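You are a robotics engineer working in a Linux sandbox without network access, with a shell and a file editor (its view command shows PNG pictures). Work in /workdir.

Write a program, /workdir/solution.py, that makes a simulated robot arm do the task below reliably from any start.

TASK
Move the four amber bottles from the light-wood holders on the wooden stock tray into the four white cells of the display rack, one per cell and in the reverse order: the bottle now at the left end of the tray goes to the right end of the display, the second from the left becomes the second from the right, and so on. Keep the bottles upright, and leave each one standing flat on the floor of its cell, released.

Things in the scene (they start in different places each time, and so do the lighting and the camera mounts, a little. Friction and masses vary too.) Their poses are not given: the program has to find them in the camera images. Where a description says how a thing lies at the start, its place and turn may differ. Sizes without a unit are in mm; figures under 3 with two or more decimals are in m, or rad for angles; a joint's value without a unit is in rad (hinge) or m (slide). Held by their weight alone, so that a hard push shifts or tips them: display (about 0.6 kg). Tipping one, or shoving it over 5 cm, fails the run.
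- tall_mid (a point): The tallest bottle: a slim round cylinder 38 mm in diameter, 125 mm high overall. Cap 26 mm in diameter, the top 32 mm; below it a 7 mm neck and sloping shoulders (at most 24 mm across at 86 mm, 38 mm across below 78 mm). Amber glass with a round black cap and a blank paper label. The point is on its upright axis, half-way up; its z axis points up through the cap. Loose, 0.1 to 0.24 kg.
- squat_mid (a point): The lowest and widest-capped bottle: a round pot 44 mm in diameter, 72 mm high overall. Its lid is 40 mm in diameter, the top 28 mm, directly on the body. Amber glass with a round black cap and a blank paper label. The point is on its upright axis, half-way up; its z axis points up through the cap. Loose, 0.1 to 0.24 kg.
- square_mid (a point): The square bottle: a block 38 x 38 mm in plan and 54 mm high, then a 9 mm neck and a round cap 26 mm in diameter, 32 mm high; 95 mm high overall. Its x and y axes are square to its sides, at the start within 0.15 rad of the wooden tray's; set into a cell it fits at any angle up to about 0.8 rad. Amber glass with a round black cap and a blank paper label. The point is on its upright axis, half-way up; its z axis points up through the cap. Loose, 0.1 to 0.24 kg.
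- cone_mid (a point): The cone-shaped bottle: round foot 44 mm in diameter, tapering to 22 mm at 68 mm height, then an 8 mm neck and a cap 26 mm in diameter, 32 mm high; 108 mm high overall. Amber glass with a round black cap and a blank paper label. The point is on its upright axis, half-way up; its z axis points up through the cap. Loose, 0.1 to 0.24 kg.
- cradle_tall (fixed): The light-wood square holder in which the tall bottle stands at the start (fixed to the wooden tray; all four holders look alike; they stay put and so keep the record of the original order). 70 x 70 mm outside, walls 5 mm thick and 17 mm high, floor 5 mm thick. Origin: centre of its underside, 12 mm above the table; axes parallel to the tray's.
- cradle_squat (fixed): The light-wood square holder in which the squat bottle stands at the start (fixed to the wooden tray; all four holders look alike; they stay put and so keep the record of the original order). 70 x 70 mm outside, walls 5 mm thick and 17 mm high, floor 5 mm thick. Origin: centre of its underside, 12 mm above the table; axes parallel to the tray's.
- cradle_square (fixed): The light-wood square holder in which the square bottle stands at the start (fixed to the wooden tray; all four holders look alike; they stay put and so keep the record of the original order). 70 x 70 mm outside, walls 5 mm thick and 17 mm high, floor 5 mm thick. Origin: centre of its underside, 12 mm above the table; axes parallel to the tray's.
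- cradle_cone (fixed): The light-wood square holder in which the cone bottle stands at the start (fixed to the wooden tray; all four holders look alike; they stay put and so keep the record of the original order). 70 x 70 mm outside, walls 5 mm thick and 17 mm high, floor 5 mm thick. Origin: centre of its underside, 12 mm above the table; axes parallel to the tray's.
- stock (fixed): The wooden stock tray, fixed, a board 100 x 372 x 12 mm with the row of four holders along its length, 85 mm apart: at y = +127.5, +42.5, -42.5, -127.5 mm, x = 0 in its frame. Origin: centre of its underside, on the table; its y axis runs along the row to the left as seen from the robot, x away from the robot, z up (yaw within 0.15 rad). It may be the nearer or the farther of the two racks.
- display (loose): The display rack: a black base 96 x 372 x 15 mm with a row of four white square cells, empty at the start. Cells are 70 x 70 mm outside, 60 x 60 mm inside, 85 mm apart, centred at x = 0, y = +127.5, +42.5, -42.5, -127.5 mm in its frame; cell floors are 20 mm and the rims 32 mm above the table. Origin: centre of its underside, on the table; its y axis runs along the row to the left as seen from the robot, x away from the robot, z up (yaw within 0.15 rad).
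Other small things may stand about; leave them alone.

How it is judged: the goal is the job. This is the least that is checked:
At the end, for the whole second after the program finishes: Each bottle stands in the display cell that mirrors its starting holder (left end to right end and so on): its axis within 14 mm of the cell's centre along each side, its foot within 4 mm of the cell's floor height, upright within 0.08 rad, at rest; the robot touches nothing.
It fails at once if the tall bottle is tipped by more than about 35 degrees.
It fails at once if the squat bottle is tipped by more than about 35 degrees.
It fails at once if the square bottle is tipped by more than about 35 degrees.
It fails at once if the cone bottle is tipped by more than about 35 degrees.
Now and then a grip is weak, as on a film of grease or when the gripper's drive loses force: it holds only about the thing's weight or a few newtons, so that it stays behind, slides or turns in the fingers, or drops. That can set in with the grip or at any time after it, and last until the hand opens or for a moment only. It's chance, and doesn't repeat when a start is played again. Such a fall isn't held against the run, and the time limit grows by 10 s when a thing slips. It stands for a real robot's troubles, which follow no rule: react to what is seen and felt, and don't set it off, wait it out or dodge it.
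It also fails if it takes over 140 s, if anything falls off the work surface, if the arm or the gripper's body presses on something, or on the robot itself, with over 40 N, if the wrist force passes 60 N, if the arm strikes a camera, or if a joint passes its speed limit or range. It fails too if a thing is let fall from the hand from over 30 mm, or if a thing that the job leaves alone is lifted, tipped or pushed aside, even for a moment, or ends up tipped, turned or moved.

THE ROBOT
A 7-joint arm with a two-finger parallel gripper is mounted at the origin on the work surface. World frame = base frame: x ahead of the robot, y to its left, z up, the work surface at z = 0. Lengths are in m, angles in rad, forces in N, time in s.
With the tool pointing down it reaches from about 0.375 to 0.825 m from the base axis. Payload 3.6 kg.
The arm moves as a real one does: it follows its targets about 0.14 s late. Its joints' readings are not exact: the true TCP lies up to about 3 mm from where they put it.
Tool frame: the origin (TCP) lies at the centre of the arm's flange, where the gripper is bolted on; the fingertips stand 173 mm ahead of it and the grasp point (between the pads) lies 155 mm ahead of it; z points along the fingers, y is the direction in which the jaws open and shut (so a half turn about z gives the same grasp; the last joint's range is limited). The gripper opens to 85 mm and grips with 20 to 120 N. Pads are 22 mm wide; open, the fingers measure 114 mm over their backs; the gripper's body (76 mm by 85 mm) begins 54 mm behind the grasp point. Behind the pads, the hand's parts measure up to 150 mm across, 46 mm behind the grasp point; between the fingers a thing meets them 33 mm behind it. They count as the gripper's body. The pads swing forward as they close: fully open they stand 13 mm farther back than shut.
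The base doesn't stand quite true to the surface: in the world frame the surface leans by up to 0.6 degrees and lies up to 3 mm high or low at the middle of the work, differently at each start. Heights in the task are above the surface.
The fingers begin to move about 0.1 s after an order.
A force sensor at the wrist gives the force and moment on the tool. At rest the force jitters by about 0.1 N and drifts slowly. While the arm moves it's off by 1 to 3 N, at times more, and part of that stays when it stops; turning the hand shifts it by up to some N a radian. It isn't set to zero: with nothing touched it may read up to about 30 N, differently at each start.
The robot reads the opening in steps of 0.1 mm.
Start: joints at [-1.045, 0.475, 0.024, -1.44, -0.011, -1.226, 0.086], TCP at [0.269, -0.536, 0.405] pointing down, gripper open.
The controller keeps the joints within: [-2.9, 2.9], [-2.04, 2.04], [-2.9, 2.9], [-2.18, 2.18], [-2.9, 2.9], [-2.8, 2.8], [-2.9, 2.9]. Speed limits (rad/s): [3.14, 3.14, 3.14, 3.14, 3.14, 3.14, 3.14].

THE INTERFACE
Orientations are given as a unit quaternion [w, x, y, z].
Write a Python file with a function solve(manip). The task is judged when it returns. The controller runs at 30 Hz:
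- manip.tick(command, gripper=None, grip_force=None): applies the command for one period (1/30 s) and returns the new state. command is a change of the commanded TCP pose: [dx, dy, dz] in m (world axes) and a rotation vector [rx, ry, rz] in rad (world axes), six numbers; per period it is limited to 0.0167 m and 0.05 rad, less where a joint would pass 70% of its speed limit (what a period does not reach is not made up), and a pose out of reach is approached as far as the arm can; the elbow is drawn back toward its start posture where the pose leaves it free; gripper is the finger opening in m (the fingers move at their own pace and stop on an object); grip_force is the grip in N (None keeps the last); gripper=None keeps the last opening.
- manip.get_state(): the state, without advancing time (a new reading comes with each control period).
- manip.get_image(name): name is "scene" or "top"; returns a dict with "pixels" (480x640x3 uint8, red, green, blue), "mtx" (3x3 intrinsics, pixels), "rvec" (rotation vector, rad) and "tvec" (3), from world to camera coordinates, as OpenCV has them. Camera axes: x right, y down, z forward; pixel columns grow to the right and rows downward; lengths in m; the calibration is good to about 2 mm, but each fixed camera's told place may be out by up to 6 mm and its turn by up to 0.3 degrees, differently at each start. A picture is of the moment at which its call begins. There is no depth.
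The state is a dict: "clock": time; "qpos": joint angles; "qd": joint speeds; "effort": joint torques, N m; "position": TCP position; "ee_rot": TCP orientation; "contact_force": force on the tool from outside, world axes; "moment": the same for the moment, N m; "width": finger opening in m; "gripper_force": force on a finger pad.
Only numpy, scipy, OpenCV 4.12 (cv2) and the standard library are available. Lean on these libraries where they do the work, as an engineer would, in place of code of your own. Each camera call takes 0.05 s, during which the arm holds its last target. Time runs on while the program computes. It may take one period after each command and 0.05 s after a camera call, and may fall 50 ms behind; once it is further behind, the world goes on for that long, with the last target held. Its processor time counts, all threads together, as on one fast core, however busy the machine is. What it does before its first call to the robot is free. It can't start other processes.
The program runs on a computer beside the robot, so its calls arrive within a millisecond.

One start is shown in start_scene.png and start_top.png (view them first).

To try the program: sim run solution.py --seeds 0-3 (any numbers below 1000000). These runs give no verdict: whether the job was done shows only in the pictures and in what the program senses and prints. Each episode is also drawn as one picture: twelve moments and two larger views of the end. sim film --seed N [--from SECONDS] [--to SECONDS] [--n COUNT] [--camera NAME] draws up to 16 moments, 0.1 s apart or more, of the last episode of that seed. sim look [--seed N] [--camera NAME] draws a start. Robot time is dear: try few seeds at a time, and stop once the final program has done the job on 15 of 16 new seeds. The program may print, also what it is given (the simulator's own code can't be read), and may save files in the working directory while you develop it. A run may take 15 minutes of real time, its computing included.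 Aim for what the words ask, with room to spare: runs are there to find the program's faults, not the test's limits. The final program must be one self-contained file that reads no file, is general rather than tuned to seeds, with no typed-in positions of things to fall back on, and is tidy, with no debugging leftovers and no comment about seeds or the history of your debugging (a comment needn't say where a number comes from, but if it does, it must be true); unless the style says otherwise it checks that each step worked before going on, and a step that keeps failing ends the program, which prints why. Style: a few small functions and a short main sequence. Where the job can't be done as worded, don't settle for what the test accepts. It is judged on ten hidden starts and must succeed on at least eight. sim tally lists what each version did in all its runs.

View /workdir/start_scene.png

View /workdir/start_top.png

```bash
cd /workdir; ls -la; sim --help; sim run --help; sim look --help; sim film --help; nproc; python3 -c "import sys,scipy,numpy,cv2;print(sys.version,scipy.__version__,numpy.__version__)"; python3 -c "import matplotlib"
```

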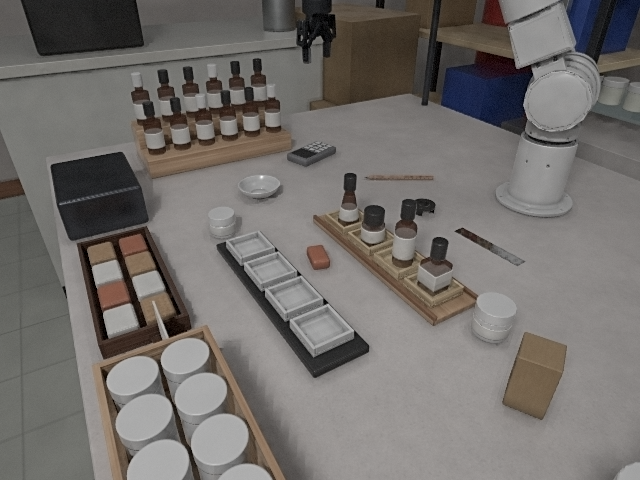

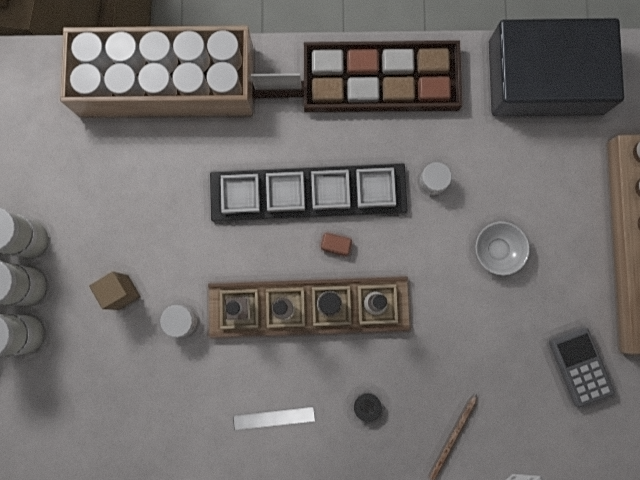

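```text
total 832
drwxr-xr-x  3 agent agent   4096 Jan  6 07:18 .
drwxr-xr-x 23 root  root    4096 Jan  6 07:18 ..
drwxr-xr-x  2 agent agent   4096 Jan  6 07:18 pics
-rw-r--r--  1 agent agent 418197 Jan  1  1970 start_scene.png
-rw-r--r--  1 agent agent 414993 Jan  1  1970 start_top.png
usage: sim [-h] {run,look,film,tally} ...

positional arguments:
  {run,look,film,tally}

options:
  -h, --help            show this help message and exit
usage: sim run [-h] [--seeds SEEDS] [--film] program

positional arguments:
  program

options:
  -h, --help     show this help message and exit
  --seeds SEEDS
  --film
usage: sim look [-h] [--seed SEED] [--camera CAMERA]

options:
  -h, --help       show this help message and exit
  --seed SEED
  --camera CAMERA
usage: sim film [-h] [--seed SEED] [--from START] [--to STOP] [--n N]
                [--camera CAMERA]

options:
  -h, --help       show this help message and exit
  --seed SEED
  --from START
  --to STOP
  --n N
  --camera CAMERA
4
3.13.15 (main, Aug  5 2026, 12:25:43) [GCC 15.3.0] 1.16.1 2.3.5
Traceback (most recent call last):
  File "<string>", line 1, in <module>
    import matplotlib
ModuleNotFoundError: No module named 'matplotlib'
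```

```bash
cd /workdir; mkdir -p data; cat > cap.py <<'E'
import pickle, os, numpy as np
def solve(manip):
    s=manip.get_state()
    d={n:[manip.get_image(n) for _ in range(3)] for n in ("top","scene")}
    d['state']=s
    import time
    k=len(os.listdir('/workdir/data'))
    name='/workdir/data/%d.pkl'%int(abs(d['top'][0]['tvec'].ravel()[0]*1e7))
    pickle.dump(d,open(name,'wb'))
    print(name, s)
    for n in ("top","scene"): print({k:v for k,v in d[n][0].items() if k!='pixels'})
E
time sim run cap.py --seeds 0-7; ls data pics
```

```text
seed 0: ran (1.6 s)
  peaks (forces smoothed over 0.04 s; joint_speed as a share of its limit): {'wrist_N': 0.07, 'joint_speed': 0.0}
  printed:
    /workdir/data/136229.pkl {'clock': 0.0, 'qpos': array([-1.04155354,  0.47923218,  0.02641653, -1.44042174, -0.01127476,
           -1.22471702,  0.08555817]), 'qd': array([-2.45150632e-03, -4.34932758e-04, -1.87392803e-03,  2.89760058e-04,
            9.22086335e-06,  1.84698095e-03,  4.15862413e-05]), 'effort': array([-3.42556365e-01, -3.66224467e+01, -2.42171166e+00,  1.89908121e+01,
           -1.84506707e+00,  9.79865650e-02,  2.16210994e-02]), 'position': array([ 0.27259844, -0.53552526,  0.40223566]), 'ee_rot': array([-1.29218937e-03,  8.52678519e-01, -5.22433741e-01, -8.11584696e-04]), 'contact_force': array([  6.08706841,  11.7998448 , -19.77115032]), 'moment': array([ 0.36444827, -0.02048227,  0.09882655]), 'gripper_force': 0.0, 'width': 0.085455}
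    {'mtx': array([[638.98008229,   0.        , 314.495635  ],
           [  0.        , 638.98008229, 246.95239954],
           [  0.        ,   0.        ,   1.        ]]), 'rvec': array([ 2.13325694, -2.14952778,  0.15874092]), 'tvec': array([-0.01362299,  0.56597376,  1.1343826 ])}
    {'mtx': array([[457.66495848,   0.        , 314.57571598],
           [  0.        , 457.66495848, 241.37187282],
           [  0.        ,   0.        ,   1.        ]]), 'rvec': array([ 0.65111721,  2.50243647, -1.30256963]), 'tvec': array([ 0.47610675, -0.09136418,  1.08026678])}
seed 1: ran (1.6 s)
  peaks (forces smoothed over 0.04 s; joint_speed as a share of its limit): {'wrist_N': 0.03, 'joint_speed': 0.0}
  printed:
    /workdir/data/85926.pkl {'clock': 0.0, 'qpos': array([-1.04906261,  0.47555073,  0.02653119, -1.44041937, -0.01152218,
           -1.22489683,  0.08457835]), 'qd': array([-0.00167367, -0.00055832,  0.00069244,  0.0014135 ,  0.00040767,
            0.00114859,  0.00064746]), 'effort': array([ 2.47050902e-01, -4.81064306e+01, -2.18425372e+00,  1.90409668e+01,
           -1.65057431e+00,  8.98599951e-02,  2.12380686e-02]), 'position': array([ 0.26829621, -0.53704362,  0.40445132]), 'ee_rot': array([-3.78788981e-04,  8.51018670e-01, -5.25134838e-01,  6.93489709e-04]), 'contact_force': array([  1.78495773, -11.17748174,  -5.09632517]), 'moment': array([ 0.02898001,  0.00036923, -0.00057912]), 'gripper_force': 0.0, 'width': 0.085455}
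    {'mtx': array([[638.98008229,   0.        , 314.495635  ],
           [  0.        , 638.98008229, 246.95239954],
           [  0.        ,   0.        ,   1.        ]]), 'rvec': array([ 2.11993866, -2.16323516,  0.1610495 ]), 'tvec': array([0.00859264, 0.56208733, 1.15461476])}
    {'mtx': array([[457.66495848,   0.        , 314.57571598],
           [  0.        , 457.66495848, 241.37187282],
           [  0.        ,   0.        ,   1.        ]]), 'rvec': array([ 0.67558788,  2.46302231, -1.32156013]), 'tvec': array([ 0.46521247, -0.1031711 ,  1.05711184])}
seed 2: ran (1.6 s)
  peaks (forces smoothed over 0.04 s; joint_speed as a share of its limit): {'wrist_N': 0.24, 'joint_speed': 0.0}
  printed:
    /workdir/data/256310.pkl {'clock': 0.0, 'qpos': array([-1.04163312,  0.4792096 ,  0.02647223, -1.44378115, -0.00825745,
           -1.22596358,  0.08585483]), 'qd': array([ 9.46709920e-04, -3.72211121e-04,  1.75181888e-04, -2.09180218e-04,
            2.63706008e-04,  9.53740281e-04,  8.95497405e-05]), 'effort': array([-2.32518857e-01, -3.65890221e+01, -2.31004251e+00,  1.36925669e+01,
           -1.18274188e+00,  1.45107055e-01, -3.77008160e-03]), 'position': array([ 0.27232151, -0.53431607,  0.40084278]), 'ee_rot': array([-0.00360328,  0.85232751, -0.52299131, -0.00221706]), 'contact_force': array([ -0.45421587,  -4.31822908, -16.9479976 ]), 'moment': array([ 0.12883322, -0.24356636,  0.05781523]), 'gripper_force': 0.0, 'width': 0.085455}
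    {'mtx': array([[638.98008229,   0.        , 314.495635  ],
           [  0.        , 638.98008229, 246.95239954],
           [  0.        ,   0.        ,   1.        ]]), 'rvec': array([ 2.16541251, -2.13100847,  0.18970917]), 'tvec': array([-0.02563103,  0.56774032,  1.15469002])}
    {'mtx': array([[457.66495848,   0.        , 314.57571598],
           [  0.        , 457.66495848, 241.37187282],
           [  0.        ,   0.        ,   1.        ]]), 'rvec': array([ 0.68645213,  2.49251576, -1.3419398 ]), 'tvec': array([ 0.49485515, -0.10728909,  1.08063643])}
seed 3: ran (1.6 s)
  peaks (forces smoothed over 0.04 s; joint_speed as a share of its limit): {'wrist_N': 0.28, 'joint_speed': 0.0}
  printed:
    /workdir/data/38080.pkl {'clock': 0.0, 'qpos': array([-1.04143829,  0.47554854,  0.02641718, -1.44041828, -0.00816778,
           -1.22416719,  0.08633611]), 'qd': array([-5.39708746e-03,  2.83360937e-05, -3.02254713e-03, -1.86467810e-04,
           -1.03234673e-03, -6.18120691e-04,  3.21594951e-04]), 'effort': array([-4.23698857e-01, -4.83340508e+01, -2.51135136e+00,  1.89300322e+01,
           -1.22164283e+00,  6.98981529e-02,  2.61004282e-02]), 'position': array([ 0.27273763, -0.53479596,  0.40428371]), 'ee_rot': array([-0.00160613,  0.8522294 , -0.52316301,  0.00171303]), 'contact_force': array([ 5.54780717, -0.05866992,  0.44707061]), 'moment': array([-0.00573286, -0.07375345,  0.04126431]), 'gripper_force': 0.0, 'width': 0.085455}
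    {'mtx': array([[638.98008229,   0.        , 314.495635  ],
           [  0.        , 638.98008229, 246.95239954],
           [  0.        ,   0.        ,   1.        ]]), 'rvec': array([ 2.17027107, -2.1216209 ,  0.13294595]), 'tvec': array([-0.00380804,  0.5449566 ,  1.16448515])}
    {'mtx': array([[457.66495848,   0.        , 314.57571598],
           [  0.        , 457.66495848, 241.37187282],
           [  0.        ,   0.        ,   1.        ]]), 'rvec': array([ 0.68668225,  2.49709704, -1.32433026]), 'tvec': array([ 0.491458  , -0.10933077,  1.07057975])}
seed 4: ran (1.6 s)
  peaks (forces smoothed over 0.04 s; joint_speed as a share of its limit): {'wrist_N': 0.18, 'joint_speed': 0.0}
  printed:
    /workdir/data/41098.pkl {'clock': 0.0, 'qpos': array([-1.04905292,  0.47920586,  0.02643865, -1.44377185, -0.00820341,
           -1.22572979,  0.08453386]), 'qd': array([ 0.0005725 , -0.00155689, -0.00030752,  0.00086596,  0.00030941,
           -0.00087298,  0.00011523]), 'effort': array([ 2.09375356e-01, -3.67276404e+01, -2.38050692e+00,  1.36615060e+01,
           -1.19631991e+00,  1.45797591e-01, -9.40127518e-03]), 'position': array([ 0.26835868, -0.5363525 ,  0.40084707]), 'ee_rot': array([-0.00357295,  0.85071622, -0.52560899, -0.00208341]), 'contact_force': array([-13.76600439,  -1.11828219,  -4.18302352]), 'moment': array([-0.05207105,  0.37196578,  0.09510712]), 'gripper_force': 0.0, 'width': 0.085455}
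    {'mtx': array([[638.98008229,   0.        , 314.495635  ],
           [  0.        , 638.98008229, 246.95239954],
           [  0.        ,   0.        ,   1.        ]]), 'rvec': array([ 2.14565727, -2.1224922 ,  0.15312946]), 'tvec': array([-0.00410983,  0.56625969,  1.15856473])}
    {'mtx': array([[457.66495848,   0.        , 314.57571598],
           [  0.        , 457.66495848, 241.37187282],
           [  0.        ,   0.        ,   1.        ]]), 'rvec': array([ 0.70007022,  2.44770145, -1.34389306]), 'tvec': array([ 0.45048491, -0.09364199,  1.10775729])}
seed 5: ran (1.6 s)
  peaks (forces smoothed over 0.04 s; joint_speed as a share of its limit): {'wrist_N': 0.19, 'joint_speed': 0.0}
  printed:
    /workdir/data/61081.pkl {'clock': 0.0, 'qpos': array([-1.04159456,  0.47922742,  0.02637552, -1.4404312 , -0.00821833,
           -1.22561943,  0.08595398]), 'qd': array([-0.00272181, -0.00101119,  0.00078319,  0.00019472,  0.001277  ,
           -0.00091762, -0.00086657]), 'effort': array([-1.96687419e-01, -3.65440055e+01, -2.40582875e+00,  1.89896436e+01,
           -1.21538193e+00,  1.10270485e-01,  3.11690621e-02]), 'position': array([ 0.27280744, -0.53516319,  0.40207824]), 'ee_rot': array([-2.77195415e-03,  8.52280975e-01, -5.23076592e-01, -5.78478447e-04]), 'contact_force': array([  2.74199614, -13.89418793,  -2.70162273]), 'moment': array([-0.9481545 , -0.11385326, -0.36783163]), 'gripper_force': 0.0, 'width': 0.085455}
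    {'mtx': array([[638.98008229,   0.        , 314.495635  ],
           [  0.        , 638.98008229, 246.95239954],
           [  0.        ,   0.        ,   1.        ]]), 'rvec': array([ 2.13277736, -2.16607888,  0.16815507]), 'tvec': array([-0.00610813,  0.55480808,  1.14646006])}
    {'mtx': array([[457.66495848,   0.        , 314.57571598],
           [  0.        , 457.66495848, 241.37187282],
           [  0.        ,   0.        ,   1.        ]]), 'rvec': array([ 0.60219375,  2.49869594, -1.32603777]), 'tvec': array([ 0.50751986, -0.06471056,  1.05775774])}
seed 6: ran (1.6 s)
  peaks (forces smoothed over 0.04 s; joint_speed as a share of its limit): {'wrist_N': 0.05, 'joint_speed': 0.0}
  printed:
    /workdir/data/268898.pkl {'clock': 0.0, 'qpos': array([-1.04906538,  0.47554931,  0.02644238, -1.44381894, -0.0081903 ,
           -1.22635896,  0.08421408]), 'qd': array([ 8.05645957e-04, -1.01119482e-03,  1.70989282e-05,  6.37653950e-04,
            3.89648896e-04, -5.84169988e-04,  2.09123480e-04]), 'effort': array([ 1.83268129e-01, -4.80308196e+01, -2.36182833e+00,  1.37366912e+01,
           -1.22454814e+00,  7.28040788e-02,  4.90426926e-03]), 'position': array([ 0.2680206 , -0.53577733,  0.40301732]), 'ee_rot': array([-2.86283359e-03,  8.50802764e-01, -5.25476796e-01, -7.73013223e-04]), 'contact_force': array([-6.20099844, 15.67074948,  1.75274799]), 'moment': array([ 0.47859987,  0.24515236, -0.49816337]), 'gripper_force': 0.0, 'width': 0.085455}
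    {'mtx': array([[638.98008229,   0.        , 314.495635  ],
           [  0.        , 638.98008229, 246.95239954],
           [  0.        ,   0.        ,   1.        ]]), 'rvec': array([ 2.16922818, -2.1417131 ,  0.13875554]), 'tvec': array([-0.02688985,  0.5689953 ,  1.15867912])}
    {'mtx': array([[457.66495848,   0.        , 314.57571598],
           [  0.        , 457.66495848, 241.37187282],
           [  0.        ,   0.        ,   1.        ]]), 'rvec': array([ 0.6659843 ,  2.48938954, -1.31095103]), 'tvec': array([ 0.47356115, -0.0965446 ,  1.0772438 ])}
seed 7: ran (1.6 s)
  peaks (forces smoothed over 0.04 s; joint_speed as a share of its limit): {'wrist_N': 0.25, 'joint_speed': 0.0}
  printed:
    /workdir/data/92125.pkl {'clock': 0.0, 'qpos': array([-1.04145917,  0.47555584,  0.02641745, -1.4404324 , -0.00816922,
           -1.22462229,  0.08619627]), 'qd': array([ 4.13978635e-03, -6.85963361e-04,  4.17711204e-03,  1.64024177e-05,
            3.78240335e-03,  4.68556988e-04, -1.49635558e-04]), 'effort': array([-3.28462892e-01, -4.80768870e+01, -2.48548085e+00,  1.90687506e+01,
           -1.23212073e+00,  1.37911618e-01,  2.33178058e-02]), 'position': array([ 0.27269067, -0.53474405,  0.40427404]), 'ee_rot': array([-0.00171232,  0.85226114, -0.52311162,  0.00149994]), 'contact_force': array([  3.28714617, -11.01177865,   1.23130388]), 'moment': array([-0.26149077, -0.08854734, -0.11423133]), 'gripper_force': 0.0, 'width': 0.085455}
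    {'mtx': array([[638.98008229,   0.        , 314.495635  ],
           [  0.        , 638.98008229, 246.95239954],
           [  0.        ,   0.        ,   1.        ]]), 'rvec': array([ 2.15232449, -2.09299141,  0.15563038]), 'tvec': array([-0.00921257,  0.55981042,  1.13177704])}
    {'mtx': array([[457.66495848,   0.        , 314.57571598],
           [  0.        , 457.66495848, 241.37187282],
           [  0.        ,   0.        ,   1.        ]]), 'rvec': array([ 0.67246073,  2.49126113, -1.35699627]), 'tvec': array([ 0.49313771, -0.09335511,  1.03741235])}
8 run
data:
136229.pkl
256310.pkl
268898.pkl
38080.pkl
41098.pkl
61081.pkl
85926.pkl
92125.pkl

pics:

real	0m15.871s
user	0m0.033s
sys	0m0.004s
```

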